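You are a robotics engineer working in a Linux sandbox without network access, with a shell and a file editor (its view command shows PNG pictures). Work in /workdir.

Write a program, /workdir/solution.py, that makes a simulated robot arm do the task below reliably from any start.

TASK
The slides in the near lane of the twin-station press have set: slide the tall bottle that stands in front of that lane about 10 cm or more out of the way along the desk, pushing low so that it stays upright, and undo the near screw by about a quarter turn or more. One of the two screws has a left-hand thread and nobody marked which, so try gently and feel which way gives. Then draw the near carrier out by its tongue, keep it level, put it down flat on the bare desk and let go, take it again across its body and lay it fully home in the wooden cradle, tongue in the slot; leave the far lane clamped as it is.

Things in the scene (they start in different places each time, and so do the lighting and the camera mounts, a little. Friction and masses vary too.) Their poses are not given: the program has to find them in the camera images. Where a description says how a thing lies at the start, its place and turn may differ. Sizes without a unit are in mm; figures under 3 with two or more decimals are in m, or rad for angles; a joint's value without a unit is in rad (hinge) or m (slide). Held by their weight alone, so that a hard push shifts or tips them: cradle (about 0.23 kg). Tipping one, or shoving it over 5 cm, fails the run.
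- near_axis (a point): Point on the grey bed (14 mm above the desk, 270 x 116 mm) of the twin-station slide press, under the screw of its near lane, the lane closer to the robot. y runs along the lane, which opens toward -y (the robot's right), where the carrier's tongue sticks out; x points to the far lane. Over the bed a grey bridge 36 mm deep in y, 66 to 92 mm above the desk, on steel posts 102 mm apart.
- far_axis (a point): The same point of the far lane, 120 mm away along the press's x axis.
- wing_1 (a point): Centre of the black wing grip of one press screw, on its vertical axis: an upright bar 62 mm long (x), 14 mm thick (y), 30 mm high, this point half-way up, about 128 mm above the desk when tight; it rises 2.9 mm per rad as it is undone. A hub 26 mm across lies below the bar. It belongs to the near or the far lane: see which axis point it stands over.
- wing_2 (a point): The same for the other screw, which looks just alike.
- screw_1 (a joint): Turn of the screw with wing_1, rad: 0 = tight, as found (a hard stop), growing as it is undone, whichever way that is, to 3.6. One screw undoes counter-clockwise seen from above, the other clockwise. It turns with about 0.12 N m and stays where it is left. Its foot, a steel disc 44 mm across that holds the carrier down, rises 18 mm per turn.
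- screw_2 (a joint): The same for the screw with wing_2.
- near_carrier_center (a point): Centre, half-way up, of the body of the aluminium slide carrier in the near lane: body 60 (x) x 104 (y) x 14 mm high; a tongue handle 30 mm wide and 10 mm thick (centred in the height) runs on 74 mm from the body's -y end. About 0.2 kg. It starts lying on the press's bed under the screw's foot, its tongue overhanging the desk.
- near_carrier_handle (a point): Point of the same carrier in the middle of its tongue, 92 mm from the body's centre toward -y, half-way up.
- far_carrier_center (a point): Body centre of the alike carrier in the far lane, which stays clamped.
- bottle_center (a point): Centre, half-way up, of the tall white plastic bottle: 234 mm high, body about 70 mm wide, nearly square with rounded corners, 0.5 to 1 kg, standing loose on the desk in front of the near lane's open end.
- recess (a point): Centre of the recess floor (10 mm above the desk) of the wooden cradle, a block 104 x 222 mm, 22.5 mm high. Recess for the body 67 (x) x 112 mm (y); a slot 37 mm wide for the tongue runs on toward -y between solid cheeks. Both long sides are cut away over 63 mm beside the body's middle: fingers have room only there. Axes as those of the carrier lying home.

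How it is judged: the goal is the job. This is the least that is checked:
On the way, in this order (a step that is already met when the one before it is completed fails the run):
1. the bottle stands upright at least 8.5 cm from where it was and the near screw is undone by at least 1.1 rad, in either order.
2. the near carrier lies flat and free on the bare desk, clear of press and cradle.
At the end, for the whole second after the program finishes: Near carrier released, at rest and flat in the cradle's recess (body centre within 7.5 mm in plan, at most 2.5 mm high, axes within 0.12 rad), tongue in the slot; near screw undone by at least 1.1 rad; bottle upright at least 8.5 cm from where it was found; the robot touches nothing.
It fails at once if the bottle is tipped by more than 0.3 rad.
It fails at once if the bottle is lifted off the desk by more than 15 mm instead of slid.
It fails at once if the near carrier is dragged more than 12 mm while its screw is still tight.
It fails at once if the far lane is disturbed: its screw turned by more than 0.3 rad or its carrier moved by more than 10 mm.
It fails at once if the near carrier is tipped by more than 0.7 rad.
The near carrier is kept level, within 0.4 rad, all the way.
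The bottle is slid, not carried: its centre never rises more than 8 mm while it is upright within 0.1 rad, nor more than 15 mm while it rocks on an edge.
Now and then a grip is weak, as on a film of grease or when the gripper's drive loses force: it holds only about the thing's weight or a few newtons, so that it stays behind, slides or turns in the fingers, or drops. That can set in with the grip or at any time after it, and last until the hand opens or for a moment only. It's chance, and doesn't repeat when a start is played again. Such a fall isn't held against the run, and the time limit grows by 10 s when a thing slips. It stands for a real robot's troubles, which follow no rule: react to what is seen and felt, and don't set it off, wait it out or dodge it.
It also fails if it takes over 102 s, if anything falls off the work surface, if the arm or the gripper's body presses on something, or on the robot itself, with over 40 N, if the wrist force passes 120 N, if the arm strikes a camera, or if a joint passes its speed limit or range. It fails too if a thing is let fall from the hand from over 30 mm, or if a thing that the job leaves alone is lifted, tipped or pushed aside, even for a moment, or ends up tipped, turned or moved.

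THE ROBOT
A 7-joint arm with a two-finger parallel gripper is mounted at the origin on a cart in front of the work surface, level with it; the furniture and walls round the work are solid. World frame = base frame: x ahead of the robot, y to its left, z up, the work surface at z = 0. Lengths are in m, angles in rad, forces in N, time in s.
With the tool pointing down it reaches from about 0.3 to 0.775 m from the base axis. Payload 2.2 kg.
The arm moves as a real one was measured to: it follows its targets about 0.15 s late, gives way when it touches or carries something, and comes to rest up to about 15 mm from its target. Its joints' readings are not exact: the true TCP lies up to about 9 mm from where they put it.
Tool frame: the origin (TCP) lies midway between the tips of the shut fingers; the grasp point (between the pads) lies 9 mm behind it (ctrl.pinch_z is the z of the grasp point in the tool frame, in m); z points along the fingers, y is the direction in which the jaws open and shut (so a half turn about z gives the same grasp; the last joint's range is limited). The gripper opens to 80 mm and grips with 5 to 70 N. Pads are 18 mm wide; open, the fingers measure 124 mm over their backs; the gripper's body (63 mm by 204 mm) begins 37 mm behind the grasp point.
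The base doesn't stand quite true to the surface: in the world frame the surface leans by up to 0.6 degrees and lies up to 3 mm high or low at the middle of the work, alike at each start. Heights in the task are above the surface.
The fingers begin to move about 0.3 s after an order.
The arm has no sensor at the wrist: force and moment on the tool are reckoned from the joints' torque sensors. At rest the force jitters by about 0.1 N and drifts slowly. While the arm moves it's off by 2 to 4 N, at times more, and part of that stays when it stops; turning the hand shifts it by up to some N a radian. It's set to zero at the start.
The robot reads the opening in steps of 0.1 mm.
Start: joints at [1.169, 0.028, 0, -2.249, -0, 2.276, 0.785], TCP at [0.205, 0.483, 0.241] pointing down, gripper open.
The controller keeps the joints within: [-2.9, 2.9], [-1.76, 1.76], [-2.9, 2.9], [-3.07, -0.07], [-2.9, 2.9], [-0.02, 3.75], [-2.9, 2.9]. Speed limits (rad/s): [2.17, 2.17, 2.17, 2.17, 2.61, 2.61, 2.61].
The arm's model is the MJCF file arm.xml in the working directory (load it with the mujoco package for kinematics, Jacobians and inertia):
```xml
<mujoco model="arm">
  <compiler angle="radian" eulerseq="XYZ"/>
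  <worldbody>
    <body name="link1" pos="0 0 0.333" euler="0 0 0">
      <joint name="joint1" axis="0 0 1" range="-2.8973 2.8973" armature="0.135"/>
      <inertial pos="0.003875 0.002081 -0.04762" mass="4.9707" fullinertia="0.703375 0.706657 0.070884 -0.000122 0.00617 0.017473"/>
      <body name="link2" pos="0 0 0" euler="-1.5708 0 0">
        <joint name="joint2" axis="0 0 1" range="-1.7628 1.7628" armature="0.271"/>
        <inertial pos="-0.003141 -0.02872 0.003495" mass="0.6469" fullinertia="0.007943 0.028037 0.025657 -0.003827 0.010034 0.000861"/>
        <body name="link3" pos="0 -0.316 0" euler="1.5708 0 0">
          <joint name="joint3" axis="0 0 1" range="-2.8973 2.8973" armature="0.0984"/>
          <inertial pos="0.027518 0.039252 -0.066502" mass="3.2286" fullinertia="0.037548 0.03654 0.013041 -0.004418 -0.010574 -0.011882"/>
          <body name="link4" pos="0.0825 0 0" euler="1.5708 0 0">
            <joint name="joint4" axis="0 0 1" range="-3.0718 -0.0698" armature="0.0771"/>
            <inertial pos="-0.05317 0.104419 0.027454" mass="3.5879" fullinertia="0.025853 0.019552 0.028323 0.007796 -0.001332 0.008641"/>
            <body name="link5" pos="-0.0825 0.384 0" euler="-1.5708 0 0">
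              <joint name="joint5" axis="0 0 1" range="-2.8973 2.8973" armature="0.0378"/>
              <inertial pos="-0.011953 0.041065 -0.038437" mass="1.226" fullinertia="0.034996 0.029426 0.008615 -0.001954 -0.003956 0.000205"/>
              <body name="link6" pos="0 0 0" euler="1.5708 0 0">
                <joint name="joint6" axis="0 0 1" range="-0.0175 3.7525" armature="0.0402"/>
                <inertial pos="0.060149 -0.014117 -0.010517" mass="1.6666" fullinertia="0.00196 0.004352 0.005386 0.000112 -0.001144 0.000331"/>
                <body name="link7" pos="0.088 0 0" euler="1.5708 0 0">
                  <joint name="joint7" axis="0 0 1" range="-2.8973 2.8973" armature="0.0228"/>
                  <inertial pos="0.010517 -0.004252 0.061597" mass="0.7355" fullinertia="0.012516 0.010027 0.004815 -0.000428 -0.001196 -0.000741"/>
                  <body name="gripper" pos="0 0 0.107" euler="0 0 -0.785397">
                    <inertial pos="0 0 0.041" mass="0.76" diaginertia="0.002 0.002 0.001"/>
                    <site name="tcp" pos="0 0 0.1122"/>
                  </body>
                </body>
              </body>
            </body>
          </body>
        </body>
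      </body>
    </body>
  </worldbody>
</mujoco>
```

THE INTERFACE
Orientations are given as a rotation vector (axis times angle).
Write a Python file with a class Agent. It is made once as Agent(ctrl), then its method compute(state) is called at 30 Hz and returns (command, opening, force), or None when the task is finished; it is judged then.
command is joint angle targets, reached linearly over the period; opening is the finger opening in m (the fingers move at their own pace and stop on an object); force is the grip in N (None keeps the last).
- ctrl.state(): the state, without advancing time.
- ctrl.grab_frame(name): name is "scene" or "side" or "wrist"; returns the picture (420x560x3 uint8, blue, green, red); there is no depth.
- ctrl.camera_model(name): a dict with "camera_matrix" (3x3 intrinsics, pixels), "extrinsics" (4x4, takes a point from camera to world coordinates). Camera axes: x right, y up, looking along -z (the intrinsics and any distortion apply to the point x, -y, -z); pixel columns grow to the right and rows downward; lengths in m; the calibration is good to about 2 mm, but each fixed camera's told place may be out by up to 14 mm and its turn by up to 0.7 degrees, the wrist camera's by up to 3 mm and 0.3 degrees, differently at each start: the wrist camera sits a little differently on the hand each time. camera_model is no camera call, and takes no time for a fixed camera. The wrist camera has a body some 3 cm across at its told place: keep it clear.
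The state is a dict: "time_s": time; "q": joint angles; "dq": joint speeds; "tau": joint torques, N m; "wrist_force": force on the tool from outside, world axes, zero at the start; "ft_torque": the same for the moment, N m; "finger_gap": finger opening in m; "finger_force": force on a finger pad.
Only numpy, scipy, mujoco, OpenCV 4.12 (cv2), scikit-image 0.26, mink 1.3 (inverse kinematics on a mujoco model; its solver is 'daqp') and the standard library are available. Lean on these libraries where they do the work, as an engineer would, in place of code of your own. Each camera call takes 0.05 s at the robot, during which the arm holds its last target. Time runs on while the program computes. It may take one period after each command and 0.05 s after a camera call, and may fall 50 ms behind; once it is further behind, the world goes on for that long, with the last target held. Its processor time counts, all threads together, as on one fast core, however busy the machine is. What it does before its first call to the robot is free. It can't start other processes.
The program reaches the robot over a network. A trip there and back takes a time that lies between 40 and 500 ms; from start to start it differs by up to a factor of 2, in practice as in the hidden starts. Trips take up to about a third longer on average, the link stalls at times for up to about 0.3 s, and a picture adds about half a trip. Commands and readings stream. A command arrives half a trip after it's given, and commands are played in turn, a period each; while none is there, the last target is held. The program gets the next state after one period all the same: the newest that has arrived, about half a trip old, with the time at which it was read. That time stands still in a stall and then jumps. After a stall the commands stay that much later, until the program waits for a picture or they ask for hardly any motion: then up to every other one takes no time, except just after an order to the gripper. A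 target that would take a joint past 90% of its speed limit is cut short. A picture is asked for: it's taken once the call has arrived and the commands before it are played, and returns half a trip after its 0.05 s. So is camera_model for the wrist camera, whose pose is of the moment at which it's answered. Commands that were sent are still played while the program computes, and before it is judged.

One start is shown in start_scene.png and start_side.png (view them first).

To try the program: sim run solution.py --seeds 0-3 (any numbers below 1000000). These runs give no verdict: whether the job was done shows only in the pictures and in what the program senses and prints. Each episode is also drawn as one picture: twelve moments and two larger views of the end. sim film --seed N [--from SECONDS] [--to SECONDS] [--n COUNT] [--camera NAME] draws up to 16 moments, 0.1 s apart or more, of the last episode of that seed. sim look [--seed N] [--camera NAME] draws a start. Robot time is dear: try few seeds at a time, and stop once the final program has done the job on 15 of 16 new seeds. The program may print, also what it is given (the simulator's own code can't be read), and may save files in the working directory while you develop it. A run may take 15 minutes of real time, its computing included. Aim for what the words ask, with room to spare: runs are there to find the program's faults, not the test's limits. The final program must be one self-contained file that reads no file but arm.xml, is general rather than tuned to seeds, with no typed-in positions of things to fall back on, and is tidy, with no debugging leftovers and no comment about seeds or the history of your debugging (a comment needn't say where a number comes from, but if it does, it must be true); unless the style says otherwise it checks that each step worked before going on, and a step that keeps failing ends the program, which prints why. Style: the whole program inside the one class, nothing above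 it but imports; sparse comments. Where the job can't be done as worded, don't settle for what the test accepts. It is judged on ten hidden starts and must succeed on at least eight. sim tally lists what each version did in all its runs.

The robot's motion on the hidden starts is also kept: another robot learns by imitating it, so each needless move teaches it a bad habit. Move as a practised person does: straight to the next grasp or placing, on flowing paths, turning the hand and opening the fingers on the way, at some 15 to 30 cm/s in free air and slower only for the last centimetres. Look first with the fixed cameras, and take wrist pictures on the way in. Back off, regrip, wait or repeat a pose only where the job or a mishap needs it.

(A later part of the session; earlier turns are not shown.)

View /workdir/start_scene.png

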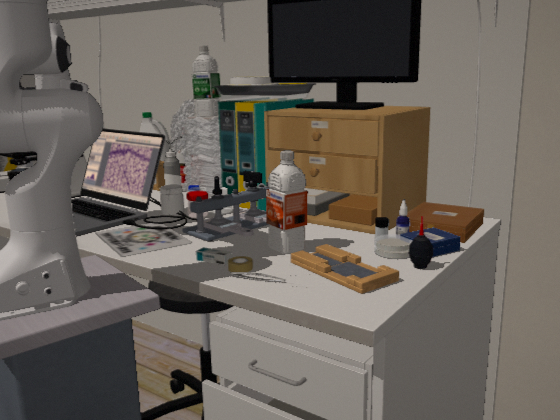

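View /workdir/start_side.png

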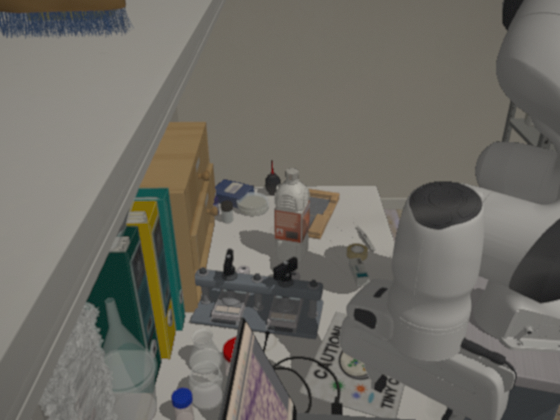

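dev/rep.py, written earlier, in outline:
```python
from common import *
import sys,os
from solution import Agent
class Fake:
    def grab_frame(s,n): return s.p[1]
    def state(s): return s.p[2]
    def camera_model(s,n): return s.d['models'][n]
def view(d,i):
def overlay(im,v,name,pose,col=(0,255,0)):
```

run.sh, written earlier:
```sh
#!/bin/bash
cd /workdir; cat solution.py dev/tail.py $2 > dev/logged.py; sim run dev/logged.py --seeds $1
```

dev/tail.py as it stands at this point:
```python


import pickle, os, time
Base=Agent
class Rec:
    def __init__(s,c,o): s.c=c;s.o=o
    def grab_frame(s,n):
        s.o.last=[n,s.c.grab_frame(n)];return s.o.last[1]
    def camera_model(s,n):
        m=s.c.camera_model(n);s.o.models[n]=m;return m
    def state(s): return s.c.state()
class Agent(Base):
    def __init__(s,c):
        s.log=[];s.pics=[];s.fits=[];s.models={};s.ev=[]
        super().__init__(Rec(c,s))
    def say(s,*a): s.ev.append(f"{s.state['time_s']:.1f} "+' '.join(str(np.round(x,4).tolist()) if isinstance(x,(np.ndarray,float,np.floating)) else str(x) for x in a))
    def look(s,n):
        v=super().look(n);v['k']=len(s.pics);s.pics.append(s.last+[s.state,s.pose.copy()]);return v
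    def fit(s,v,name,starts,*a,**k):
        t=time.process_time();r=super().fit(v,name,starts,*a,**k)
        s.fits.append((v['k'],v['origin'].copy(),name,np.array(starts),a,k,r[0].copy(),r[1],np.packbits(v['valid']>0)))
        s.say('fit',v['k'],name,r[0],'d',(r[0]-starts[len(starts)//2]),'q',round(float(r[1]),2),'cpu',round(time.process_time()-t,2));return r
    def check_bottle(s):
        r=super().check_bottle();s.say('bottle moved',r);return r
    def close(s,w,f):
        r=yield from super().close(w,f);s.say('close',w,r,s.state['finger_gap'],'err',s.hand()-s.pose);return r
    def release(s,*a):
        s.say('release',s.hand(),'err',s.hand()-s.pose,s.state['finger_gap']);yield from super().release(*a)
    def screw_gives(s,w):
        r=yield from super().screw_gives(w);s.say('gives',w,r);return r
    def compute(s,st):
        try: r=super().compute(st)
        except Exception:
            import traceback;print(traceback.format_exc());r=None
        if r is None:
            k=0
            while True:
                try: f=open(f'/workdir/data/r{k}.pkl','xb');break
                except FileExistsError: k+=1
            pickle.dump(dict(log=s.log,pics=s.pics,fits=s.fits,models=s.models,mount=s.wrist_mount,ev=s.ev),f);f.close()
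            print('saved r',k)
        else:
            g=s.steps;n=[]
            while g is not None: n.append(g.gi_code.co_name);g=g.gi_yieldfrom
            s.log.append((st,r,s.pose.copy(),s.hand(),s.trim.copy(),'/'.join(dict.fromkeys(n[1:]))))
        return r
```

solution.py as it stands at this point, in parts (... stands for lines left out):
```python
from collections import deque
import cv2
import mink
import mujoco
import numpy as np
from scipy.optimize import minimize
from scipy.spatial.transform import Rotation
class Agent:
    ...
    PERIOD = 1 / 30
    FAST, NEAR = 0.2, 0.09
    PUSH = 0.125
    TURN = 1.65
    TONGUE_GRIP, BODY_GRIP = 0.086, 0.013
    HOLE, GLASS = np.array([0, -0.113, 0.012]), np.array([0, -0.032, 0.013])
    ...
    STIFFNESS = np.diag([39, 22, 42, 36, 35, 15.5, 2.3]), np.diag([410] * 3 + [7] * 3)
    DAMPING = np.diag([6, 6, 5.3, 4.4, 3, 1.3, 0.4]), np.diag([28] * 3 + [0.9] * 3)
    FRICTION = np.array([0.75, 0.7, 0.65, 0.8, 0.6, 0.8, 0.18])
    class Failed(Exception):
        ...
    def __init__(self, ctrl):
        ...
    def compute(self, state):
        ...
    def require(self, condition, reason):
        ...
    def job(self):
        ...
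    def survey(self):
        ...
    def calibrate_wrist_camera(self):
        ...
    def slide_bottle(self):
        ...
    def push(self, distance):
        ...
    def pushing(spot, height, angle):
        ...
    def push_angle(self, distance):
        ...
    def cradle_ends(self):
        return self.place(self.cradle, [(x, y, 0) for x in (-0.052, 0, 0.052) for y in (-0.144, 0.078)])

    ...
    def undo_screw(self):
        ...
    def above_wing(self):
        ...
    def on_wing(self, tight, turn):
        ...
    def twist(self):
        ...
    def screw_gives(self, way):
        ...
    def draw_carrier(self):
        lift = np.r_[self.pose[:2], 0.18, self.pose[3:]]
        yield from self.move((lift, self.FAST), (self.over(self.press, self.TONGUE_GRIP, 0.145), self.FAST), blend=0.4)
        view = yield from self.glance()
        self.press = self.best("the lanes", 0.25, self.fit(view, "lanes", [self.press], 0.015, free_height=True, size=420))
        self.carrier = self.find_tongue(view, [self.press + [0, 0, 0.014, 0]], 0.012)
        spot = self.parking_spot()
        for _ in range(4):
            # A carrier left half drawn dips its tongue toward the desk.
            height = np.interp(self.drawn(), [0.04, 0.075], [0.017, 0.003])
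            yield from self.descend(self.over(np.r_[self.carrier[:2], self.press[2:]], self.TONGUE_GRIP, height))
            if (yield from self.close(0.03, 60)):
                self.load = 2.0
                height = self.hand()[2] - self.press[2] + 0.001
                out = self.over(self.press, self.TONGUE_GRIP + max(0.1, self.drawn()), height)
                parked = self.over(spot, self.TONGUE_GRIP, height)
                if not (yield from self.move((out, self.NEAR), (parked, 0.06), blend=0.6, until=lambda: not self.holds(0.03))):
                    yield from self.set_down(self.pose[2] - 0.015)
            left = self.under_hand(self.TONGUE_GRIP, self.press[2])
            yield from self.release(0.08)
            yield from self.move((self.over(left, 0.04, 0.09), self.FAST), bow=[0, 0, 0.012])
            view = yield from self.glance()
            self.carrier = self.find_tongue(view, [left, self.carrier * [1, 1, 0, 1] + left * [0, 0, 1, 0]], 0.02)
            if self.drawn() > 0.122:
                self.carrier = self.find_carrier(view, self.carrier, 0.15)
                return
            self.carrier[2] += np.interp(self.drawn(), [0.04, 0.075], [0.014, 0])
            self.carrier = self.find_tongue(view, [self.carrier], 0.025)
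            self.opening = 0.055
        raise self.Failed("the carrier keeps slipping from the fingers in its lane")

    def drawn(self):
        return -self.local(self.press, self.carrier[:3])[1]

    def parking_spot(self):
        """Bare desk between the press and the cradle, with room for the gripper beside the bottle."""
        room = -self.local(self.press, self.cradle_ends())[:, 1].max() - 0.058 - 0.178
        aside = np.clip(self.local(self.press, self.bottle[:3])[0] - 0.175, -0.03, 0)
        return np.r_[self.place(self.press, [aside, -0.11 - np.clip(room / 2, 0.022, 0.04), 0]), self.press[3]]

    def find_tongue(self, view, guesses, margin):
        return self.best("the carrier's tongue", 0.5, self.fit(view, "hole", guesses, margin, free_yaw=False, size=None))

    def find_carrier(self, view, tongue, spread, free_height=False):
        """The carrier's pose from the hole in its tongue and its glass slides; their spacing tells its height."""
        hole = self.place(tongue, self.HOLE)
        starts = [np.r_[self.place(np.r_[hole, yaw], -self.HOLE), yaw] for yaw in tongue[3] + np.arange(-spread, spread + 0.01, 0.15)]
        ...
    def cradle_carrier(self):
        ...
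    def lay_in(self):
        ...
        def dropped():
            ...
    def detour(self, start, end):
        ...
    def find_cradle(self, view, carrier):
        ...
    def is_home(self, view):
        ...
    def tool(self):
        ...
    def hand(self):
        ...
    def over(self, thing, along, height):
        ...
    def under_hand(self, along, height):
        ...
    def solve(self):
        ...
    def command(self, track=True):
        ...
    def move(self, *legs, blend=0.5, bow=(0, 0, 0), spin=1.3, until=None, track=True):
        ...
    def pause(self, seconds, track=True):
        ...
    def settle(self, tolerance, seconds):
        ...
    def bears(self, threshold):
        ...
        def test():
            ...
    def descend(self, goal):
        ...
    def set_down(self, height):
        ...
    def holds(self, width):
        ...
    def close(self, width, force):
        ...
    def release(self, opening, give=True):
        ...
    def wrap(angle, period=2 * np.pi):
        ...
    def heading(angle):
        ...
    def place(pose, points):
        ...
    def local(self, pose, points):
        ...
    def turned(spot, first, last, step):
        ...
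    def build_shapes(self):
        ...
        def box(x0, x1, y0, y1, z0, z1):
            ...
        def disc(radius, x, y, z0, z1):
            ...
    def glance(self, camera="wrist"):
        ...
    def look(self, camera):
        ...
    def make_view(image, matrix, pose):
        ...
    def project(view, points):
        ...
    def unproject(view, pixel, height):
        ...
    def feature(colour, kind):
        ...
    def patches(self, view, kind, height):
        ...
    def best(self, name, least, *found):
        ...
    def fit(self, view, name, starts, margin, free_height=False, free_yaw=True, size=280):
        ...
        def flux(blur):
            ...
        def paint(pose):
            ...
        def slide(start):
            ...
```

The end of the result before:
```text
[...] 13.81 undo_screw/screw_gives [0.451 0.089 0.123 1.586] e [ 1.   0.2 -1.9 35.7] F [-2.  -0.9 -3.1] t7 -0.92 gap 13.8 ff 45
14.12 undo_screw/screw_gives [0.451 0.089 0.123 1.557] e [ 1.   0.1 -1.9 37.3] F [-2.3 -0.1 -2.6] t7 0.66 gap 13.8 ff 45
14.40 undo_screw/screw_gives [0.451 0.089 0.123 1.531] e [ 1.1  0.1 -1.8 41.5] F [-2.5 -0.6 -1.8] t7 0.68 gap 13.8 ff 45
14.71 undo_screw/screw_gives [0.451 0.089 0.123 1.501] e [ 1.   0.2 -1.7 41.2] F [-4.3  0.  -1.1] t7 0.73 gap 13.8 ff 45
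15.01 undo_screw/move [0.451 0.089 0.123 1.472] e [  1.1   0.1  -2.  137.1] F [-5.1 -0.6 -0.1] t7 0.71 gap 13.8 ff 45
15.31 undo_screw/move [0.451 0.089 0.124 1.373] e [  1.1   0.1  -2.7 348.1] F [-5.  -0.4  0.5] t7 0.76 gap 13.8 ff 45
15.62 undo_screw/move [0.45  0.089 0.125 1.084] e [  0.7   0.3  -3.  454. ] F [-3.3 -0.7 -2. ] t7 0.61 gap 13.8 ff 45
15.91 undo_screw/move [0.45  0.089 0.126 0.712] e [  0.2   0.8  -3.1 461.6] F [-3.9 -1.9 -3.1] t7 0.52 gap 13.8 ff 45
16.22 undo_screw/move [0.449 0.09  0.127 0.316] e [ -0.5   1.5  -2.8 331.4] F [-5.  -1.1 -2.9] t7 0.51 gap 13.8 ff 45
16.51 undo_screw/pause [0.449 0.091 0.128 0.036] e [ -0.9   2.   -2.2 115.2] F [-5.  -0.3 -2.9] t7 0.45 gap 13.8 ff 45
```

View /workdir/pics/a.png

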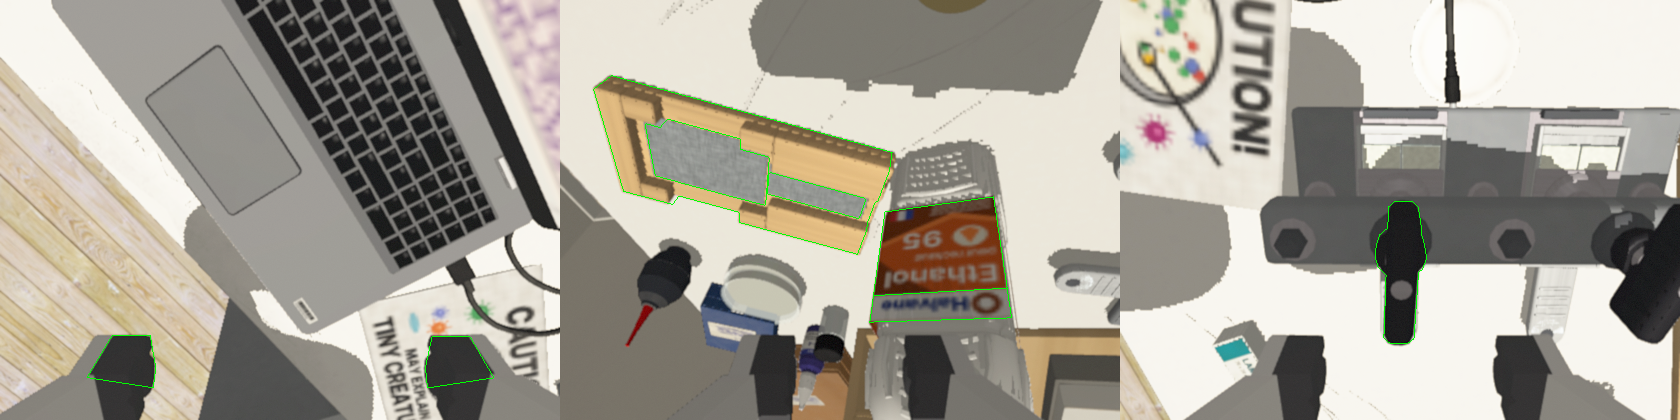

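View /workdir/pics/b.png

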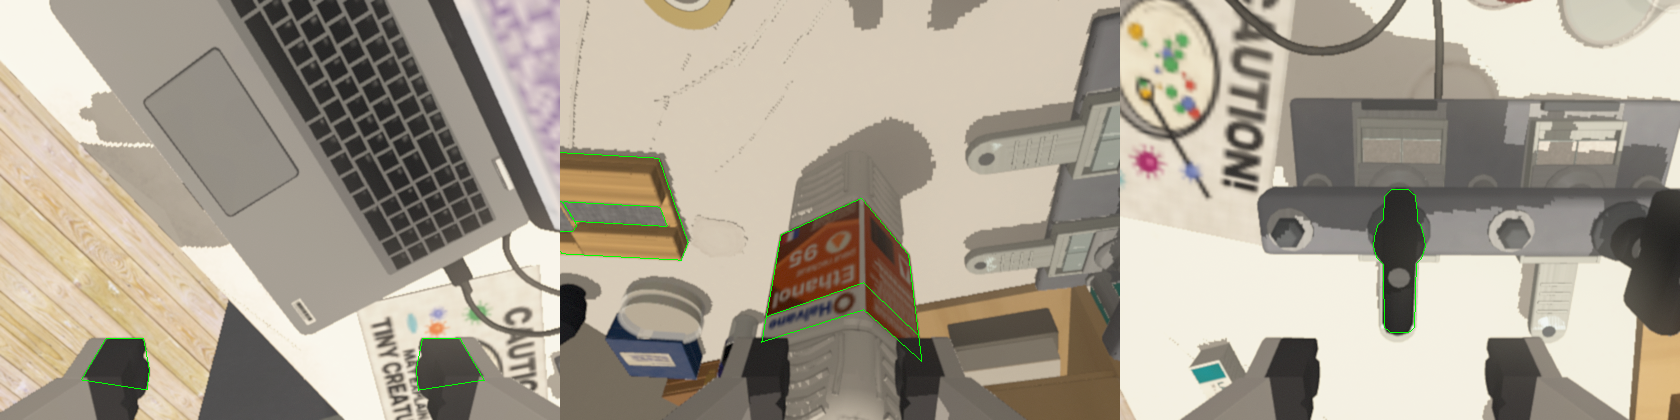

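```bash
cd /workdir; python - <<'E'
s=open('solution.py').read()
a=s.index("        room = -self.local");b=s.index("\n    def find_tongue")
s=s[:a]+'''        aside = np.clip(self.local(self.press, self.bottle[:3])[0] - 0.175, -0.03, 0)
        ends = self.local(self.press, self.cradle_ends())
        in_line = ends[np.abs(ends[:, 0] - aside) < 0.04, 1]
        room = -in_line.max(initial=-1) - 0.058 - 0.178
        return np.r_[self.place(self.press, [aside, -0.11 - np.clip(room / 2, 0.01, 0.04), 0]), self.press[3]]
'''+s[b:]
s=s.replace("for x in (-0.052, 0, 0.052) for y","for x in np.linspace(-0.052, 0.052, 7) for y")
s=s.replace("if self.drawn() > 0.122:","if self.drawn(self.carrier) > (0.11 + self.drawn(spot)) / 2:").replace("self.drawn()","self.drawn(self.carrier)")
s=s.replace('''    def drawn(self):
        return -self.local(self.press, self.carrier[:3])[1]''','''    def drawn(self, carrier):
        return -self.local(self.press, carrier[:3])[1]''')
open('solution.py','w').write(s)
t=open('dev/tail.py').read().replace("def release(s,*a):","def release(s,*a,**k):").replace("release(*a)\n","release(*a,**k)\n")
open('dev/tail.py','w').write(t)
E
dev/run.sh 3;  python dev/rep.py 3 16.5 100 6
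```

View /workdir/pics/a.png

```text
seed 3: ran (36.0 s, 0.31 s of it while the program computed)
  peaks (forces smoothed over 0.04 s; joint_speed as a share of its limit): {'wrist_N': 13.79, 'joint_speed': 0.75}
  printed:
    saved r 3
seed 3 drawn, picture: /workdir/pics/film_17_3.png
1 run
0.4 fit 0 label [0.5053, -0.148, -0.0, 0.3095] d [0.0105, -0.0331, -0.0, 0.3095] q 0.74 cpu 0.01
0.4 fit 0 press [0.4566, 0.0815, -0.0, 0.0315] d [-0.0487, 0.0094, 0.0, 0.0315] q 0.59 cpu 0.02
0.4 fit 0 wing [0.4553, 0.0829, -0.0, 1.6125] d [-0.0013, 0.0014, 0.0, 0.0125] q 0.86 cpu 0.01
0.4 fit 1 label [0.4846, -0.138, -0.0, 0.3939] d [-0.0207, 0.0099, 0.0, 0.0844] q 0.73 cpu 0.0
0.4 fit 1 cradle [0.7431, -0.0014, 0.0, 4.1282] d [0.1061, -0.0636, 0.0, 0.9782] q 0.18 cpu 0.04
0.4 fit 1 cradle [0.5044, -0.3318, 0.0, 2.9149] d [0.0078, -0.0072, 0.0, -0.2351] q 0.78 cpu 0.05
0.4 fit 2 pads [-0.0021, 0.0016, -0.0016, 0.0] d [-0.0021, 0.0016, -0.0016, 0.0] q 0.58 cpu 0.01
0.4 angle 0.3
4.9 fit 3 label [0.498, -0.132, -0.0, 0.3402] d [-0.0073, 0.0159, 0.0, 0.3402] q 0.5 cpu 0.02
4.9 fit 3 cradle [0.4952, -0.3274, 0.0, 2.9226] d [-0.0019, -0.0115, 0.0, 0.0077] q 0.59 cpu 0.01
4.9 angle 0.14
11.1 fit 4 label [0.6057, -0.1261, -0.0, 0.0025] d [0.0446, -0.0118, 0.0, -0.1975] q 0.73 cpu 0.01
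11.3 fit 5 wing [0.4497, 0.0886, -0.0, 1.5706] d [0.0005, -0.0088, -0.0, -0.0419] q 0.86 cpu 0.02
13.2 close 0.014 True 0.0138 err [0.001, 0.0001, -0.0019, -0.0007, 0.0]
13.7 gives 1 False
14.7 gives -1 True
16.8 release [0.4489, 0.0909, 0.1279, -0.0666, 0.0] err [-0.0009, 0.0023, -0.0019, 0.0128, 0.0] 0.0138
19.4 fit 6 lanes [0.4507, 0.0875, 0.0029, 0.038] d [0.0009, -0.0011, 0.0029, 0.0065] q 0.47 cpu 0.03
19.4 fit 6 hole [0.4501, 0.0877, 0.0169, 0.038] d [-0.0006, 0.0002, -0.0, 0.0] q 0.74 cpu 0.0
19.4 spot [-0.0146, -0.1239, 0.0] bottle [0.1604, -0.2139, -0.0029] [0.619, -0.1201, -0.0, 0.3402] cradle end -0.2638
21.4 close 0.03 True 0.0294 err [0.0003, -0.0004, -0.0019, -0.0004, 0.0]
23.5 touch - expected 0.0015
23.5 release [0.444, -0.1234, 0.0055, -1.5326, 0.0] err [-0.0, -0.0006, 0.0068, 0.0002, 0.0] 0.0294
25.3 fit 7 hole [0.4391, -0.0352, 0.0029, 0.0382] d [-0.011, -0.123, 0.0, 0.0002] q 0.91 cpu 0.01
25.3 fit 7 glass [0.4412, -0.0347, 0.0029, 0.0192] d [0.0021, 0.0005, 0.0, -0.019] q 0.78 cpu 0.01
25.3 carrier [0.4412, -0.0347, 0.0029, 0.0199] rel [-0.0141, -0.1217, 0.0]
27.1 close 0.06 True 0.0596 err [-0.0, -0.0002, -0.0011, -0.0, 0.0]
27.1 detour -0.05
30.4 fit 8 glass [0.5071, -0.2788, 0.0478, 2.9294] d [-0.0005, 0.0001, 0.0019, 0.0] q 0.52 cpu 0.01
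30.4 fit 8 cradle [0.4915, -0.3244, 0.0052, 2.9137] d [-0.0037, 0.003, 0.0023, -0.0089] q 0.7 cpu 0.03
32.6 touch - expected 0.0016
32.6 release [0.4953, -0.3144, 0.0189, 1.3442, 0.0] err [0.0009, -0.0027, 0.0098, 0.0013, 0.0] 0.0596
34.6 fit 9 hole [0.4907, -0.3294, 0.0152, 2.915] d [-0.0017, -0.0023, 0.0, 0.0] q 0.79 cpu 0.01
34.6 fit 9 glass [0.4903, -0.3302, 0.0152, 2.9182] d [-0.0004, -0.0008, 0.0, 0.0032] q 0.77 cpu 0.01
34.6 carrier [0.4904, -0.3291, 0.0171, 2.9116] rel [0.0239, -0.4178, 0.0142]
34.6 fit 9 cradle [0.4894, -0.3248, 0.0069, 2.911] d [-0.0021, -0.0003, 0.0016, -0.0027] q 0.67 cpu 0.03
34.6 HOME True [[-0.0019, 0.004, 0.0003], [-0.0019, 0.004, 0.0003]]
16.51 undo_screw/pause [0.449 0.091 0.128 0.036] e [ -0.9   2.   -2.2 115.2] F [-5.  -0.3 -2.9] t7 0.45 gap 13.8 ff 45
16.72 undo_screw/pause [ 0.449  0.091  0.128 -0.057] e [-0.9  2.3 -1.9 22.6] F [-5.2  0.3 -4.3] t7 0.43 gap 13.8 ff 45
16.91 undo_screw/release [ 0.449  0.091  0.128 -0.071] e [-0.9  2.3 -1.9  8.7] F [-5.9  0.6 -4.3] t7 0.51 gap 13.8 ff 45
17.12 undo_screw/release [ 0.449  0.091  0.128 -0.072] e [-0.9  2.3 -1.9  7.4] F [-5.9  0.6 -4.3] t7 0.56 gap 13.8 ff 45
17.31 undo_screw/release [ 0.449  0.091  0.128 -0.073] e [-0.9  2.3 -1.7  6.3] F [-2.2 -1.7 -2.7] t7 0.44 gap 16.0 ff 0
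17.52 draw_carrier/move [ 0.452  0.091  0.131 -0.077] e [  2.3   2.2 -12.7   2.1] F [-1.8 -1.2 -1.9] t7 0.45 gap 35.4 ff 0
17.72 draw_carrier/move [ 0.453  0.091  0.134 -0.078] e [  2.8   2.5 -34.5   9.7] F [-1.3 -0.7 -2.8] t7 0.40 gap 53.4 ff 0
17.91 draw_carrier/move [ 0.453  0.089  0.154 -0.081] e [  2.6  11.6 -21.9 182.6] F [ 0.3 -1.1 -1.7] t7 0.25 gap 55.0 ff 0
18.10 draw_carrier/move [ 0.451  0.085  0.173 -0.121] e [  0.1  26.8   5.6 471.4] F [-0.6 -1.1 -0.4] t7 0.54 gap 55.0 ff 0
18.29 draw_carrier/move [ 0.45   0.072  0.173 -0.316] e [ -0.9  36.2  15.  660.2] F [ 1.8 -2.  -0.7] t7 0.49 gap 55.0 ff 0
18.51 draw_carrier/move [ 0.449  0.051  0.163 -0.682] e [ -3.3  35.3  12.4 636.4] F [ 0.8 -3.8 -1.4] t7 0.37 gap 55.0 ff 0
18.72 draw_carrier/move [ 0.45   0.03   0.151 -1.071] e [ -2.3  25.9   6.  449.1] F [-1.3 -1.  -1.3] t7 0.30 gap 55.0 ff 0
18.91 draw_carrier/glance [ 0.451  0.013  0.145 -1.366] e [ -1.5  10.6   0.2 173.1] F [-0.5 -2.5 -1.3] t7 0.27 gap 55.0 ff 0
19.12 draw_carrier/glance [ 0.451  0.005  0.143 -1.521] e [-1.3  2.5 -2.3 18.7] F [-1.3 -2.2 -1.7] t7 0.32 gap 55.0 ff 0
19.57 w_carrier/descend/move [ 0.451  0.002  0.143 -1.543] e [-1.4 -0.3 12.5 -4.6] F [-1.5 -2.8 -1. ] t7 0.47 gap 55.0 ff 0
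19.77 w_carrier/descend/move [ 0.451  0.002  0.139 -1.543] e [-2.3  0.  41.5 -6.9] F [-1.  -2.7  0.3] t7 0.40 gap 55.0 ff 0
19.98 w_carrier/descend/move [ 0.45   0.002  0.112 -1.543] e [-3.3  0.3 49.9 -9.1] F [-0.6 -0.5  0.1] t7 -0.28 gap 55.0 ff 0
20.17 w_carrier/descend/move [ 0.451  0.002  0.081 -1.538] e [-2.9  0.5 46.2 -4.9] F [-1.5 -2.5 -1.4] t7 -0.54 gap 55.0 ff 0
20.38 w_carrier/descend/move [ 0.453  0.002  0.049 -1.534] e [-0.1 -0.1 25.8 -1. ] F [-2.5 -1.4 -2.3] t7 -0.58 gap 55.0 ff 0
20.57 draw_carrier/close [ 0.454  0.001  0.03  -1.533] e [ 0.7 -0.3  9.9 -0.3] F [-0.6 -2.  -2.5] t7 -0.49 gap 55.0 ff 0
20.77 draw_carrier/close [ 0.454  0.001  0.021 -1.533] e [ 0.4 -0.3  1.5 -0.3] F [-1.6 -2.4 -1.9] t7 -0.50 gap 55.0 ff 0
20.98 draw_carrier/close [ 0.454  0.001  0.019 -1.533] e [ 0.4 -0.3 -0.4 -0.2] F [-1.  -2.1 -1.9] t7 -0.43 gap 55.0 ff 0
21.17 draw_carrier/close [ 0.454  0.001  0.018 -1.533] e [ 0.1 -0.3 -1.7 -0.3] F [-1.2 -2.3 -1.7] t7 -0.34 gap 40.9 ff 0
21.37 draw_carrier/close [ 0.454  0.001  0.018 -1.533] e [ 0.2 -0.3 -1.9 -0.2] F [-1.2 -2.2 -2. ] t7 -0.35 gap 29.4 ff 60
21.57 draw_carrier/move [ 0.454  0.001  0.018 -1.533] e [-0.1  8.2 -1.8 -0.2] F [-1.2 -2.3 -1.9] t7 -0.29 gap 29.4 ff 60
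21.77 draw_carrier/move [ 0.454  0.     0.018 -1.533] e [-1.  28.2 -1.6  0. ] F [-1.2 -1.3 -1.8] t7 -0.56 gap 29.4 ff 60
21.96 draw_carrier/move [ 0.456 -0.013  0.019 -1.532] e [ 0.2 41.1 -0.2  1.1] F [-1.5 -1.6 -2.5] t7 -0.57 gap 29.4 ff 60
22.17 draw_carrier/move [ 0.457 -0.038  0.021 -1.532] e [ 0.6 41.5  1.6  1.2] F [-1.  -2.6 -4.3] t7 -0.53 gap 29.4 ff 60
22.36 draw_carrier/move [ 0.457 -0.061  0.021 -1.531] e [ 3.7 41.2  2.2  1.4] F [-1.1 -1.9 -2.5] t7 -0.53 gap 29.4 ff 60
22.56 draw_carrier/move [ 0.458 -0.084  0.021 -1.532] e [12.1 35.6  2.   1.3] F [-1.2 -1.4 -3.4] t7 -0.57 gap 29.4 ff 60
22.77 _carrier/set_down/move [ 0.453 -0.11   0.021 -1.532] e [ 8.9 12.6  2.9  0.6] F [ 0.2 -2.1 -3.4] t7 -0.47 gap 29.4 ff 60
22.98 _carrier/set_down/move [ 0.446 -0.121  0.018 -1.533] e [ 1.7  1.6 10.2 -0.1] F [-0.  -2.2 -3.5] t7 -0.43 gap 29.4 ff 60
23.17 _carrier/set_down/move [ 0.443 -0.121  0.016 -1.533] e [-0.7  1.5 12.6  0.1] F [ 0.5 -1.4 -3.1] t7 -0.46 gap 29.4 ff 60
23.37 _carrier/set_down/move [ 0.443 -0.123  0.007 -1.533] e [-1.3 -0.1  7.1 -0.5] F [ 0.7 -2.4 -3.5] t7 -0.41 gap 29.4 ff 60
23.56 w_carrier/release/move [ 0.444 -0.123  0.005 -1.533] e [-0.  -0.5  5.2  0.1] F [-4.8 -0.5  7.6] t7 -0.45 gap 29.4 ff 66
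23.77 draw_carrier/release [ 0.444 -0.123  0.005 -1.533] e [-0.  -0.1  0.  -0. ] F [-4.6 -0.7  6. ] t7 -0.43 gap 29.4 ff 66
23.96 draw_carrier/release [ 0.444 -0.124  0.006 -1.532] e [ 0.1 -0.2  0.3  0.1] F [ 0.5 -1.9 -3.3] t7 -0.48 gap 29.4 ff 60
24.17 draw_carrier/move [ 0.444 -0.124  0.006 -1.533] e [-0.2 -3.6 -9.  -0.3] F [ 0.2 -2.  -1.9] t7 -0.45 gap 43.6 ff 0
24.37 draw_carrier/move [ 0.444 -0.124  0.007 -1.533] e [  0.7 -17.1 -41.6  -0.2] F [-0.4 -1.8 -2.5] t7 -0.33 gap 63.4 ff 0
24.56 draw_carrier/move [ 0.449 -0.118  0.026 -1.532] e [  6.1 -27.8 -52.    0.7] F [-0.5 -2.5 -2.7] t7 0.54 gap 79.0 ff 0
24.77 draw_carrier/move [ 0.448 -0.099  0.064 -1.533] e [  5.4 -20.4 -27.9  -0.7] F [-1.4 -2.8 -1.8] t7 0.50 gap 80.0 ff 0
24.98 draw_carrier/glance [ 0.444 -0.085  0.084 -1.534] e [ 1.5 -7.5 -9.1 -1.7] F [-1.3 -1.2 -1.8] t7 0.44 gap 80.0 ff 0
25.41 e_carrier/descend/move [ 0.443 -0.077  0.092 -1.533] e [ 0.8 -3.   4.9  1. ] F [-1.4 -0.8 -1.5] t7 0.44 gap 80.0 ff 0
25.62 e_carrier/descend/move [ 0.442 -0.077  0.092 -1.534] e [  0.6 -14.3  28.2   8.1] F [-0.8 -1.8 -1.5] t7 0.48 gap 80.0 ff 0
25.81 e_carrier/descend/move [ 0.439 -0.069  0.079 -1.538] e [ -2.6 -18.6  44.   11.4] F [-0.8 -1.2 -0.7] t7 0.52 gap 80.0 ff 0
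26.02 e_carrier/descend/move [ 0.437 -0.057  0.051 -1.545] e [-4.4 -9.6 34.4  5.6] F [-1.6 -1.6 -2.5] t7 0.44 gap 80.0 ff 0
26.23 e_carrier/descend/move [ 0.441 -0.05   0.026 -1.551] e [-0.6 -2.5 18.7  0. ] F [-1.6 -1.3 -2.7] t7 0.39 gap 80.0 ff 0
26.43 cradle_carrier/close [ 0.441 -0.049  0.013 -1.552] e [-0.2 -1.5  6.3 -0.7] F [-0.9 -2.2 -1.5] t7 0.49 gap 80.0 ff 0
26.62 cradle_carrier/close [ 0.441 -0.048  0.008 -1.551] e [-0.2 -0.4  0.8 -0.5] F [-0.6 -1.3 -1.7] t7 0.46 gap 80.0 ff 0
26.82 cradle_carrier/close [ 0.441 -0.048  0.007 -1.551] e [-0.3 -0.4 -0.2 -0.4] F [-0.7 -1.9 -1.8] t7 0.45 gap 77.8 ff 0
27.02 cradle_carrier/close [ 0.441 -0.048  0.006 -1.551] e [-0.1 -0.1 -1.2  0. ] F [ 0.3 -1.8 -1.6] t7 0.42 gap 59.6 ff 60
27.22 le_carrier/lay_in/move [ 0.441 -0.048  0.006 -1.551] e [-0.  -0.1 -7.7 -0. ] F [-0.9 -1.7 -0.9] t7 0.42 gap 59.6 ff 60
27.42 le_carrier/lay_in/move [ 0.442 -0.048  0.006 -1.551] e [  0.6   0.3 -29.7  -6.1] F [-1.  -1.7 -4.3] t7 0.36 gap 59.6 ff 60
27.60 le_carrier/lay_in/move [ 0.445 -0.049  0.019 -1.553] e [  7.9   5.9 -30.2 -92.5] F [-0.5 -2.3 -5.9] t7 0.22 gap 59.6 ff 60
27.82 le_carrier/lay_in/move [ 0.443 -0.051  0.046 -1.525] e [  12.4   16.5   -2.6 -236.2] F [-1.3 -3.9 -3.4] t7 -0.58 gap 59.6 ff 60
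28.02 le_carrier/lay_in/move [ 0.435 -0.06   0.05  -1.414] e [  10.6   25.4    0.6 -364.9] F [-1.8 -2.4 -4.4] t7 -0.62 gap 59.6 ff 60
28.23 le_carrier/lay_in/move [ 0.429 -0.075  0.049 -1.222] e [   8.8   32.3   -0.4 -465.3] F [-0.3 -3.  -4. ] t7 -0.55 gap 59.6 ff 60
28.42 le_carrier/lay_in/move [ 0.423 -0.093  0.048 -0.979] e [   2.9   38.5   -1.1 -547.8] F [-0.1 -1.4 -3.9] t7 -0.50 gap 59.6 ff 60
28.62 le_carrier/lay_in/move [ 0.419 -0.116  0.049 -0.665] e [  -6.6   41.3   -0.4 -577. ] F [ 0.1 -0.9 -3.7] t7 -0.46 gap 59.6 ff 60
28.82 le_carrier/lay_in/move [ 0.422 -0.14   0.05  -0.348] e [ -14.6   43.4    1.3 -601.9] F [-0.1 -0.4 -4.3] t7 -0.43 gap 59.6 ff 60
29.02 le_carrier/lay_in/move [ 0.428 -0.165  0.049 -0.005] e [ -23.8   42.5    0.  -583.4] F [ 0.6 -1.8 -3.4] t7 -0.44 gap 59.6 ff 60
29.22 le_carrier/lay_in/move [ 0.44  -0.19   0.048  0.334] e [ -30.1   39.4   -0.6 -533.9] F [ 0.3 -1.3 -4.5] t7 -0.40 gap 59.6 ff 60
29.43 le_carrier/lay_in/move [ 0.456 -0.214  0.048  0.662] e [ -31.2   33.1   -0.5 -441.2] F [ 0.8 -0.3 -3.2] t7 -0.37 gap 59.6 ff 60
29.62 le_carrier/lay_in/move [ 0.474 -0.235  0.049  0.938] e [ -27.3   25.2   -0.4 -331.9] F [ 1.3  0.1 -3.2] t7 -0.38 gap 59.6 ff 60
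29.82 le_carrier/lay_in/move [ 0.49  -0.25   0.049  1.148] e [ -18.1   15.5   -0.1 -200.1] F [-0.7 -0.3 -3. ] t7 -0.30 gap 59.6 ff 60
30.01 _carrier/lay_in/glance [ 0.503 -0.261  0.049  1.29 ] e [ -5.9   5.2   0.3 -61.9] F [ 0.8 -0.8 -3.2] t7 -0.42 gap 59.6 ff 60
30.52 le_carrier/lay_in/move [ 0.51  -0.266  0.05   1.359] e [2.  1.3 1.3 7.5] F [-0.2 -1.2 -3.5] t7 -0.53 gap 59.6 ff 60
30.73 le_carrier/lay_in/move [ 0.51  -0.266  0.05   1.359] e [ 7.8 19.7  6.1 11.2] F [-0.1 -1.  -3.4] t7 -0.52 gap 59.6 ff 60
30.89 le_carrier/lay_in/move [ 0.508 -0.271  0.048  1.358] e [12.  36.3 10.2 14.3] F [ 0.1 -0.  -2.3] t7 -0.49 gap 59.6 ff 60
31.12 _carrier/lay_in/settle [ 0.498 -0.295  0.039  1.352] e [ 4.1 16.7  3.1  8.9] F [ 0.2 -1.4 -3.6] t7 -0.50 gap 59.6 ff 60
31.31 _carrier/lay_in/settle [ 0.496 -0.308  0.035  1.348] e [ 1.2  3.7 -1.3  5. ] F [-0.5 -1.4 -4.3] t7 -0.48 gap 59.6 ff 60
31.53 _carrier/lay_in/settle [ 0.497 -0.311  0.036  1.346] e [ 2.1  1.1 -0.5  3.5] F [-0.1 -0.  -4.1] t7 -0.50 gap 59.6 ff 60
31.73 r/lay_in/set_down/move [ 0.495 -0.314  0.036  1.345] e [ 0.7 -1.8  2.7  1.8] F [-0.2 -1.  -3.6] t7 -0.49 gap 59.6 ff 60
31.91 r/lay_in/set_down/move [ 0.495 -0.314  0.036  1.344] e [ 0.9 -2.6 13.3  1.4] F [-0.1 -1.2 -3.5] t7 -0.45 gap 59.6 ff 60
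32.12 r/lay_in/set_down/move [ 0.493 -0.313  0.029  1.344] e [-1.  -1.4 12.6  1.4] F [-0.1 -1.  -3.5] t7 -0.53 gap 59.6 ff 60
32.33 r/lay_in/set_down/move [ 0.494 -0.314  0.019  1.344] e [-0.4 -1.8  6.6  1.4] F [-2.2 -0.3  1. ] t7 -0.40 gap 59.6 ff 60
32.53 /lay_in/set_down/pause [ 0.495 -0.314  0.019  1.344] e [ 0.9 -2.6  9.9  1.3] F [-1.9 -0.1  1.8] t7 -0.40 gap 59.6 ff 60
32.72 e_carrier/release/move [ 0.495 -0.314  0.019  1.344] e [ 0.4 -1.3  4.8  0.5] F [-3.2 -0.2  5.8] t7 -0.40 gap 59.6 ff 60
32.92 cradle_carrier/release [ 0.495 -0.314  0.019  1.344] e [ 0.   0.  -0.   0.1] F [-3.2 -0.2  5.7] t7 -0.47 gap 59.6 ff 60
33.13 cradle_carrier/release [ 0.496 -0.315  0.02   1.345] e [ 0.4 -0.9  1.2  0.5] F [-1.6 -0.6 -1.1] t7 -0.44 gap 61.8 ff 0
33.33 cradle_carrier/move [ 0.495 -0.316  0.02   1.346] e [ -0.3  -1.2 -12.5   1.3] F [-1.3 -0.4 -1.9] t7 -0.49 gap 78.0 ff 0
33.53 cradle_carrier/move [ 0.496 -0.316  0.022  1.346] e [ -0.3  -7.7 -44.    1.3] F [-1.2 -0.8 -3.3] t7 -0.36 gap 80.0 ff 0
33.73 cradle_carrier/move [ 0.499 -0.318  0.041  1.346] e [ -1.2 -25.2 -60.4   1.6] F [-0.8 -0.  -3.7] t7 0.31 gap 80.0 ff 0
33.93 cradle_carrier/move [ 0.504 -0.306  0.079  1.345] e [ -0.3 -28.3 -45.    0.9] F [ 0.3 -1.  -1.6] t7 0.49 gap 80.0 ff 0
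34.12 cradle_carrier/glance [ 0.505 -0.288  0.105  1.345] e [  0.4 -14.7 -24.8   0.4] F [ 0.4 -0.4 -1.4] t7 0.46 gap 80.0 ff 0
```

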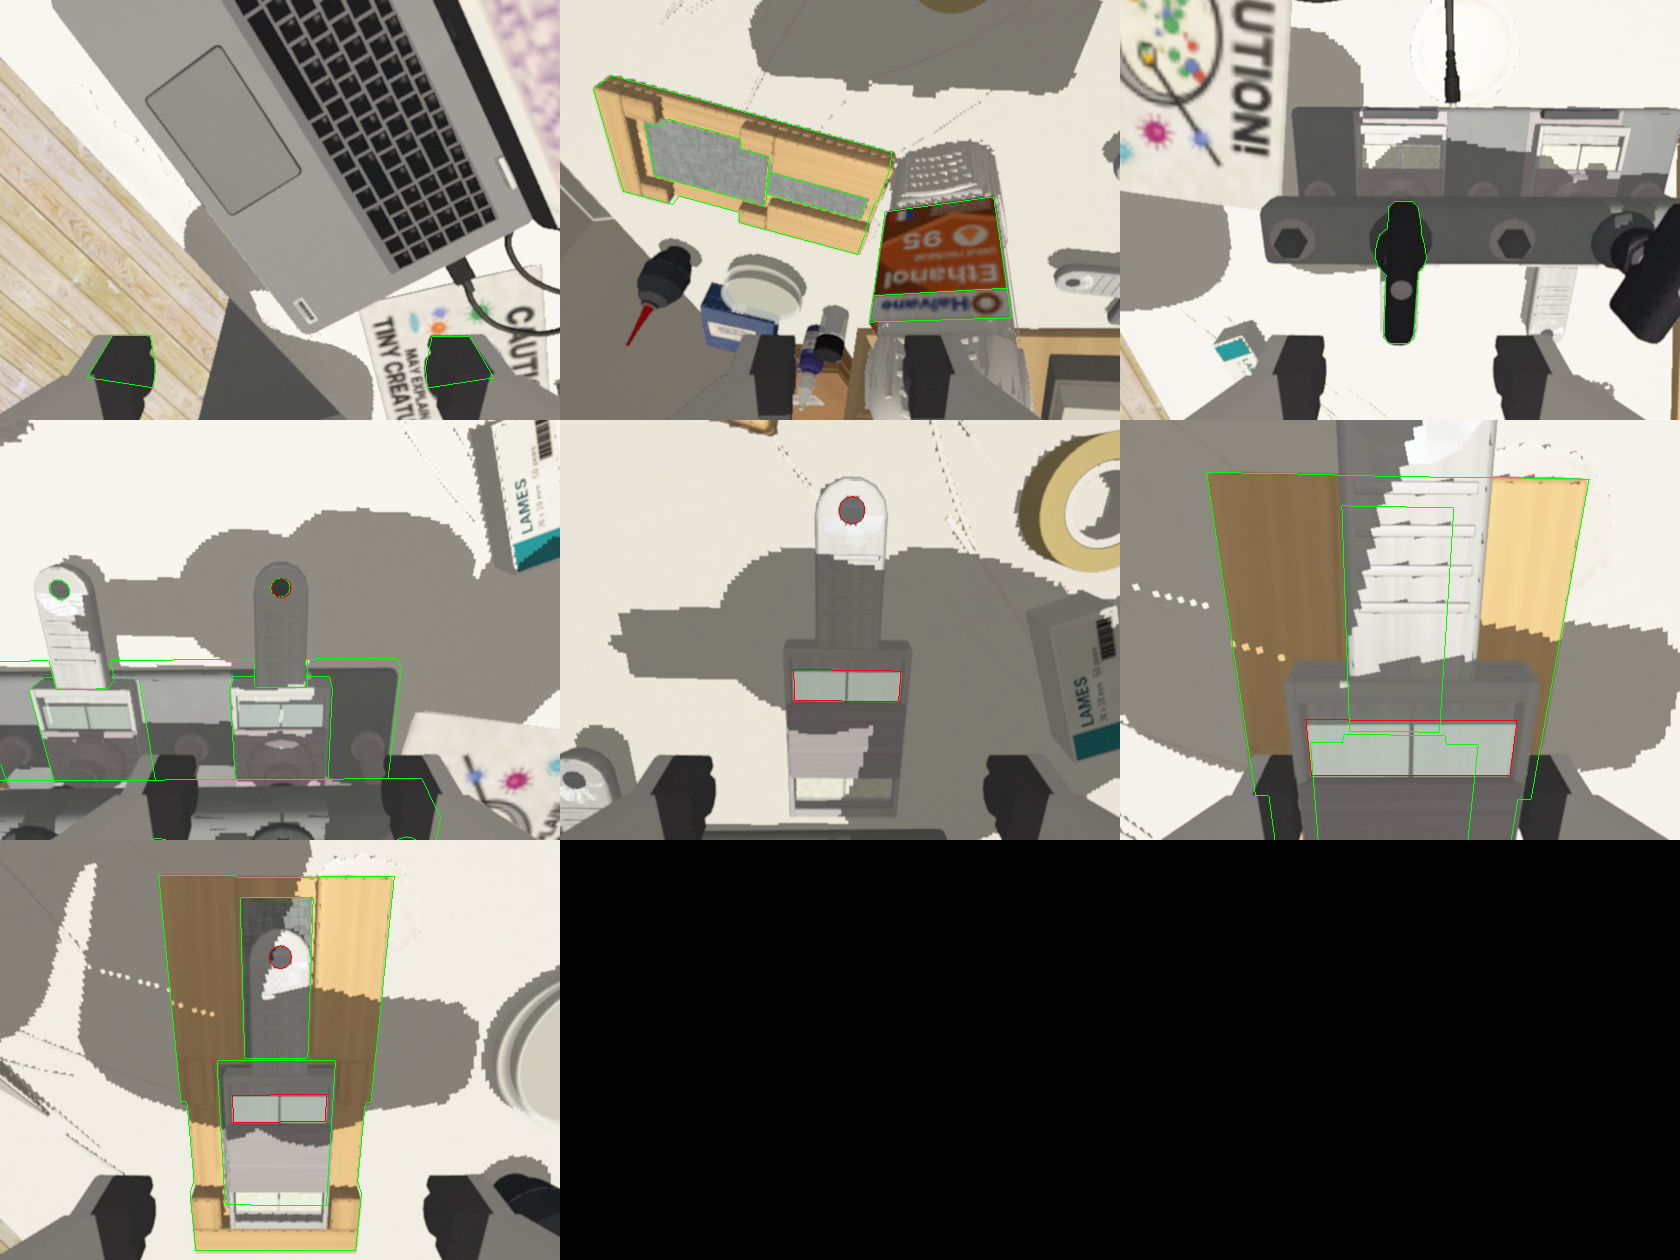

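```bash
cd /workdir; cat > dev/j.py <<'E'
from rep import *
L=load(sys.argv[1])['log'];A.planned.update(L[0][0]['q']);W=np.array(sys.argv[2:],float).reshape(-1,2)
for i,(st,r,pose,h,tr,n) in enumerate(L):
    A.pose=pose;g=A.solve();t=st['time_s']
    if i%2 or not any(a<t<b for a,b in W): continue
    D.qpos[:]=st['q'];mujoco.mj_forward(M,D);J=np.zeros((6,7));mujoco.mj_jacSite(M,D,J[:3],J[3:],0)
    K=A.STIFFNESS[0]+J.T@A.STIFFNESS[1]@J
    print('%.2f'%t,'q-g',((st['q']-g)*1000).round(1),'trim',tr.round(1)[:6],'Ke',(K@(r[0]-st['q'])).round(1)[:6],((h-pose)[:3]*1000).round(1))
E
python dev/j.py 3 20.6 21.4 31.1 32.1
```

```text
20.61 q-g [ -2.2 -23.9   1.2  -1.5   0.  -26.7  -0.8] trim [-0.1 -0.8 -0.1  0.7 -0.1  0.2] Ke [-0.3  1.3 -0.2  0.8 -0.1  1.2] [ 0.7 -0.4  8.1]
20.68 q-g [ -2.2 -14.5   1.2  -0.   -0.  -17.9  -0.8] trim [-0.1 -0.8 -0.1  0.7 -0.1  0.2] Ke [-0.2  0.8 -0.3  1.  -0.1  1.1] [ 0.6 -0.3  5. ]
20.73 q-g [ -2.2  -7.7   1.2   0.9  -0.  -11.3  -0.8] trim [-0.1 -0.8 -0.1  0.7 -0.1  0.2] Ke [-0.1  0.4 -0.3  1.2 -0.1  1.1] [ 0.4 -0.3  2.7]
20.80 q-g [-2.1 -2.6  1.2  1.7  0.  -6.1 -0.8] trim [-0.1 -0.8 -0.1  0.7 -0.1  0.2] Ke [-0.   0.1 -0.3  1.2 -0.1  1.1] [ 0.4 -0.3  1.1]
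20.87 q-g [-2.2 -0.2  1.2  1.9  0.  -3.3 -0.8] trim [-0.1 -0.8 -0.1  0.7 -0.1  0.2] Ke [ 0.1 -0.1 -0.4  1.2 -0.1  1.1] [ 0.4 -0.4  0.3]
20.93 q-g [-2.2  1.2  1.2  2.  -0.  -1.7 -0.8] trim [-0.1 -0.8 -0.1  0.7 -0.1  0.2] Ke [ 0.2 -0.2 -0.4  1.1 -0.1  1. ] [ 0.4 -0.3 -0.2]
21.01 q-g [-2.1  2.5  1.2  2.1  0.  -0.2 -0.8] trim [-0.  -0.8 -0.1  0.7 -0.1  0.2] Ke [ 0.3 -0.4 -0.5  1.1 -0.1  1. ] [ 0.4 -0.3 -0.6]
21.07 q-g [-2.2  3.7  1.2  2.   0.   1.1 -0.8] trim [-0.  -0.9 -0.1  0.7 -0.1  0.2] Ke [ 0.4 -0.6 -0.5  1.1 -0.1  1. ] [ 0.3 -0.3 -1. ]
21.14 q-g [-2.2  5.   1.2  2.  -0.   2.7 -0.8] trim [-0.  -0.9 -0.1  0.7 -0.1  0.2] Ke [ 0.4 -0.9 -0.5  1.1 -0.1  0.9] [ 0.2 -0.3 -1.5]
21.21 q-g [-2.2  5.9  1.2  2.  -0.   3.8 -0.8] trim [-0.  -0.9 -0.1  0.7 -0.1  0.2] Ke [ 0.5 -1.  -0.6  1.1 -0.1  0.9] [ 0.1 -0.3 -1.8]
21.27 q-g [-2.2  6.3  1.2  2.  -0.   4.8 -0.8] trim [-0.  -0.9 -0.1  0.7 -0.1  0.2] Ke [ 0.5 -1.  -0.6  1.1 -0.1  0.8] [ 0.2 -0.3 -1.9]
21.33 q-g [-2.2  6.3  1.2  2.  -0.   4.9 -0.8] trim [-0.  -0.9 -0.1  0.7 -0.1  0.2] Ke [ 0.5 -1.  -0.6  1.1 -0.1  0.8] [ 0.2 -0.3 -1.9]
31.17 q-g [ 19.7 -12.    1.3 -17.4   0.    5.9  13.1] trim [ 0.  -0.6  0.   0.5 -0.1  0.3] Ke [-3.5 -1.3 -3.1  3.3 -0.2  1.4] [ 2.9 12.7  1.5]
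31.23 q-g [ 12.   -5.8   1.3 -12.6   0.    9.2   6.6] trim [ 0.  -0.6  0.   0.5 -0.1  0.3] Ke [-2.6 -1.5 -2.3  3.  -0.2  1.1] [ 1.8  8.1 -0.1]
31.30 q-g [ 5.6 -0.2  1.3 -6.9 -0.  10.8  1.5] trim [-0.  -0.6  0.   0.5 -0.1  0.3] Ke [-1.7 -1.6 -1.6  2.7 -0.1  0.8] [ 1.2  4.1 -1.3]
31.37 q-g [ 3.4  1.6  1.2 -3.7  0.  10.9  0.2] trim [-0.  -0.7 -0.   0.5 -0.1  0.3] Ke [-1.5 -1.5 -1.4  2.3 -0.1  0.5] [ 1.5  2.4 -1.3]
31.43 q-g [ 3.2  1.7  1.2 -2.2 -0.  10.9  0.2] trim [-0.1 -0.7 -0.   0.5 -0.1  0.3] Ke [-1.5 -1.3 -1.4  2.  -0.1  0.3] [ 2.   1.9 -0.8]
31.49 q-g [ 2.8  1.7  1.2 -1.5 -0.  10.9  0. ] trim [-0.1 -0.7 -0.1  0.5 -0.1  0.3] Ke [-1.5 -1.2 -1.4  1.9 -0.1  0. ] [ 2.2  1.5 -0.6]
31.57 q-g [ 1.6  1.7  0.8 -1.2 -0.  10.9 -1. ] trim [-0.1 -0.7 -0.1  0.5 -0.1  0.3] Ke [-1.3 -1.2 -1.2  1.8 -0.1 -0.2] [ 1.8  0.6 -0.5]
31.63 q-g [-0.3  1.4  0.6 -1.1  0.  10.5 -2.4] trim [-0.1 -0.7 -0.1  0.5 -0.1  0.2] Ke [-0.9 -1.1 -0.9  1.7 -0.1 -0.2] [ 1.2 -0.5 -0.3]
31.68 q-g [-1.8 -2.3  0.7 -1.8 -0.   7.6 -3.4] trim [-0.1 -0.7 -0.1  0.5 -0.1  0.2] Ke [-0.7  0.  -0.6  1.4 -0.1 -0. ] [ 0.9 -1.3  1.4]
31.76 q-g [-3.2 -8.5  0.6 -3.  -0.   3.  -4.4] trim [-0.1 -0.7 -0.1  0.5 -0.1  0.2] Ke [-0.4  1.  -0.4  1.  -0.1  0.7] [ 0.6 -2.1  4.2]
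31.82 q-g [ -3.7 -16.4   0.6  -4.6  -0.   -2.8  -4.5] trim [-0.1 -0.7 -0.1  0.5 -0.1  0.2] Ke [-0.3  1.9 -0.3  0.7 -0.1  0.8] [ 0.7 -2.5  7.8]
31.88 q-g [ -3.6 -24.8   0.6  -6.6  -0.   -8.8  -4.5] trim [-0.1 -0.7 -0.1  0.5 -0.1  0.2] Ke [-0.4  2.7 -0.4  0.3 -0.1  0.7] [ 0.9 -2.6 11.5]
31.96 q-g [ -3.6 -32.3   0.6  -8.9   0.  -14.5  -4.5] trim [-0.1 -0.7 -0.1  0.5 -0.1  0.2] Ke [-0.3  3.3 -0.3  0.1 -0.1  0.7] [ 0.8 -2.6 14.6]
32.03 q-g [ -3.7 -35.1   0.7 -10.4  -0.  -19.1  -4.5] trim [-0.1 -0.7 -0.1  0.5 -0.1  0.2] Ke [-0.3  3.  -0.3  0.4 -0.1  0.9] [ 0.1 -2.1 15.3]
```

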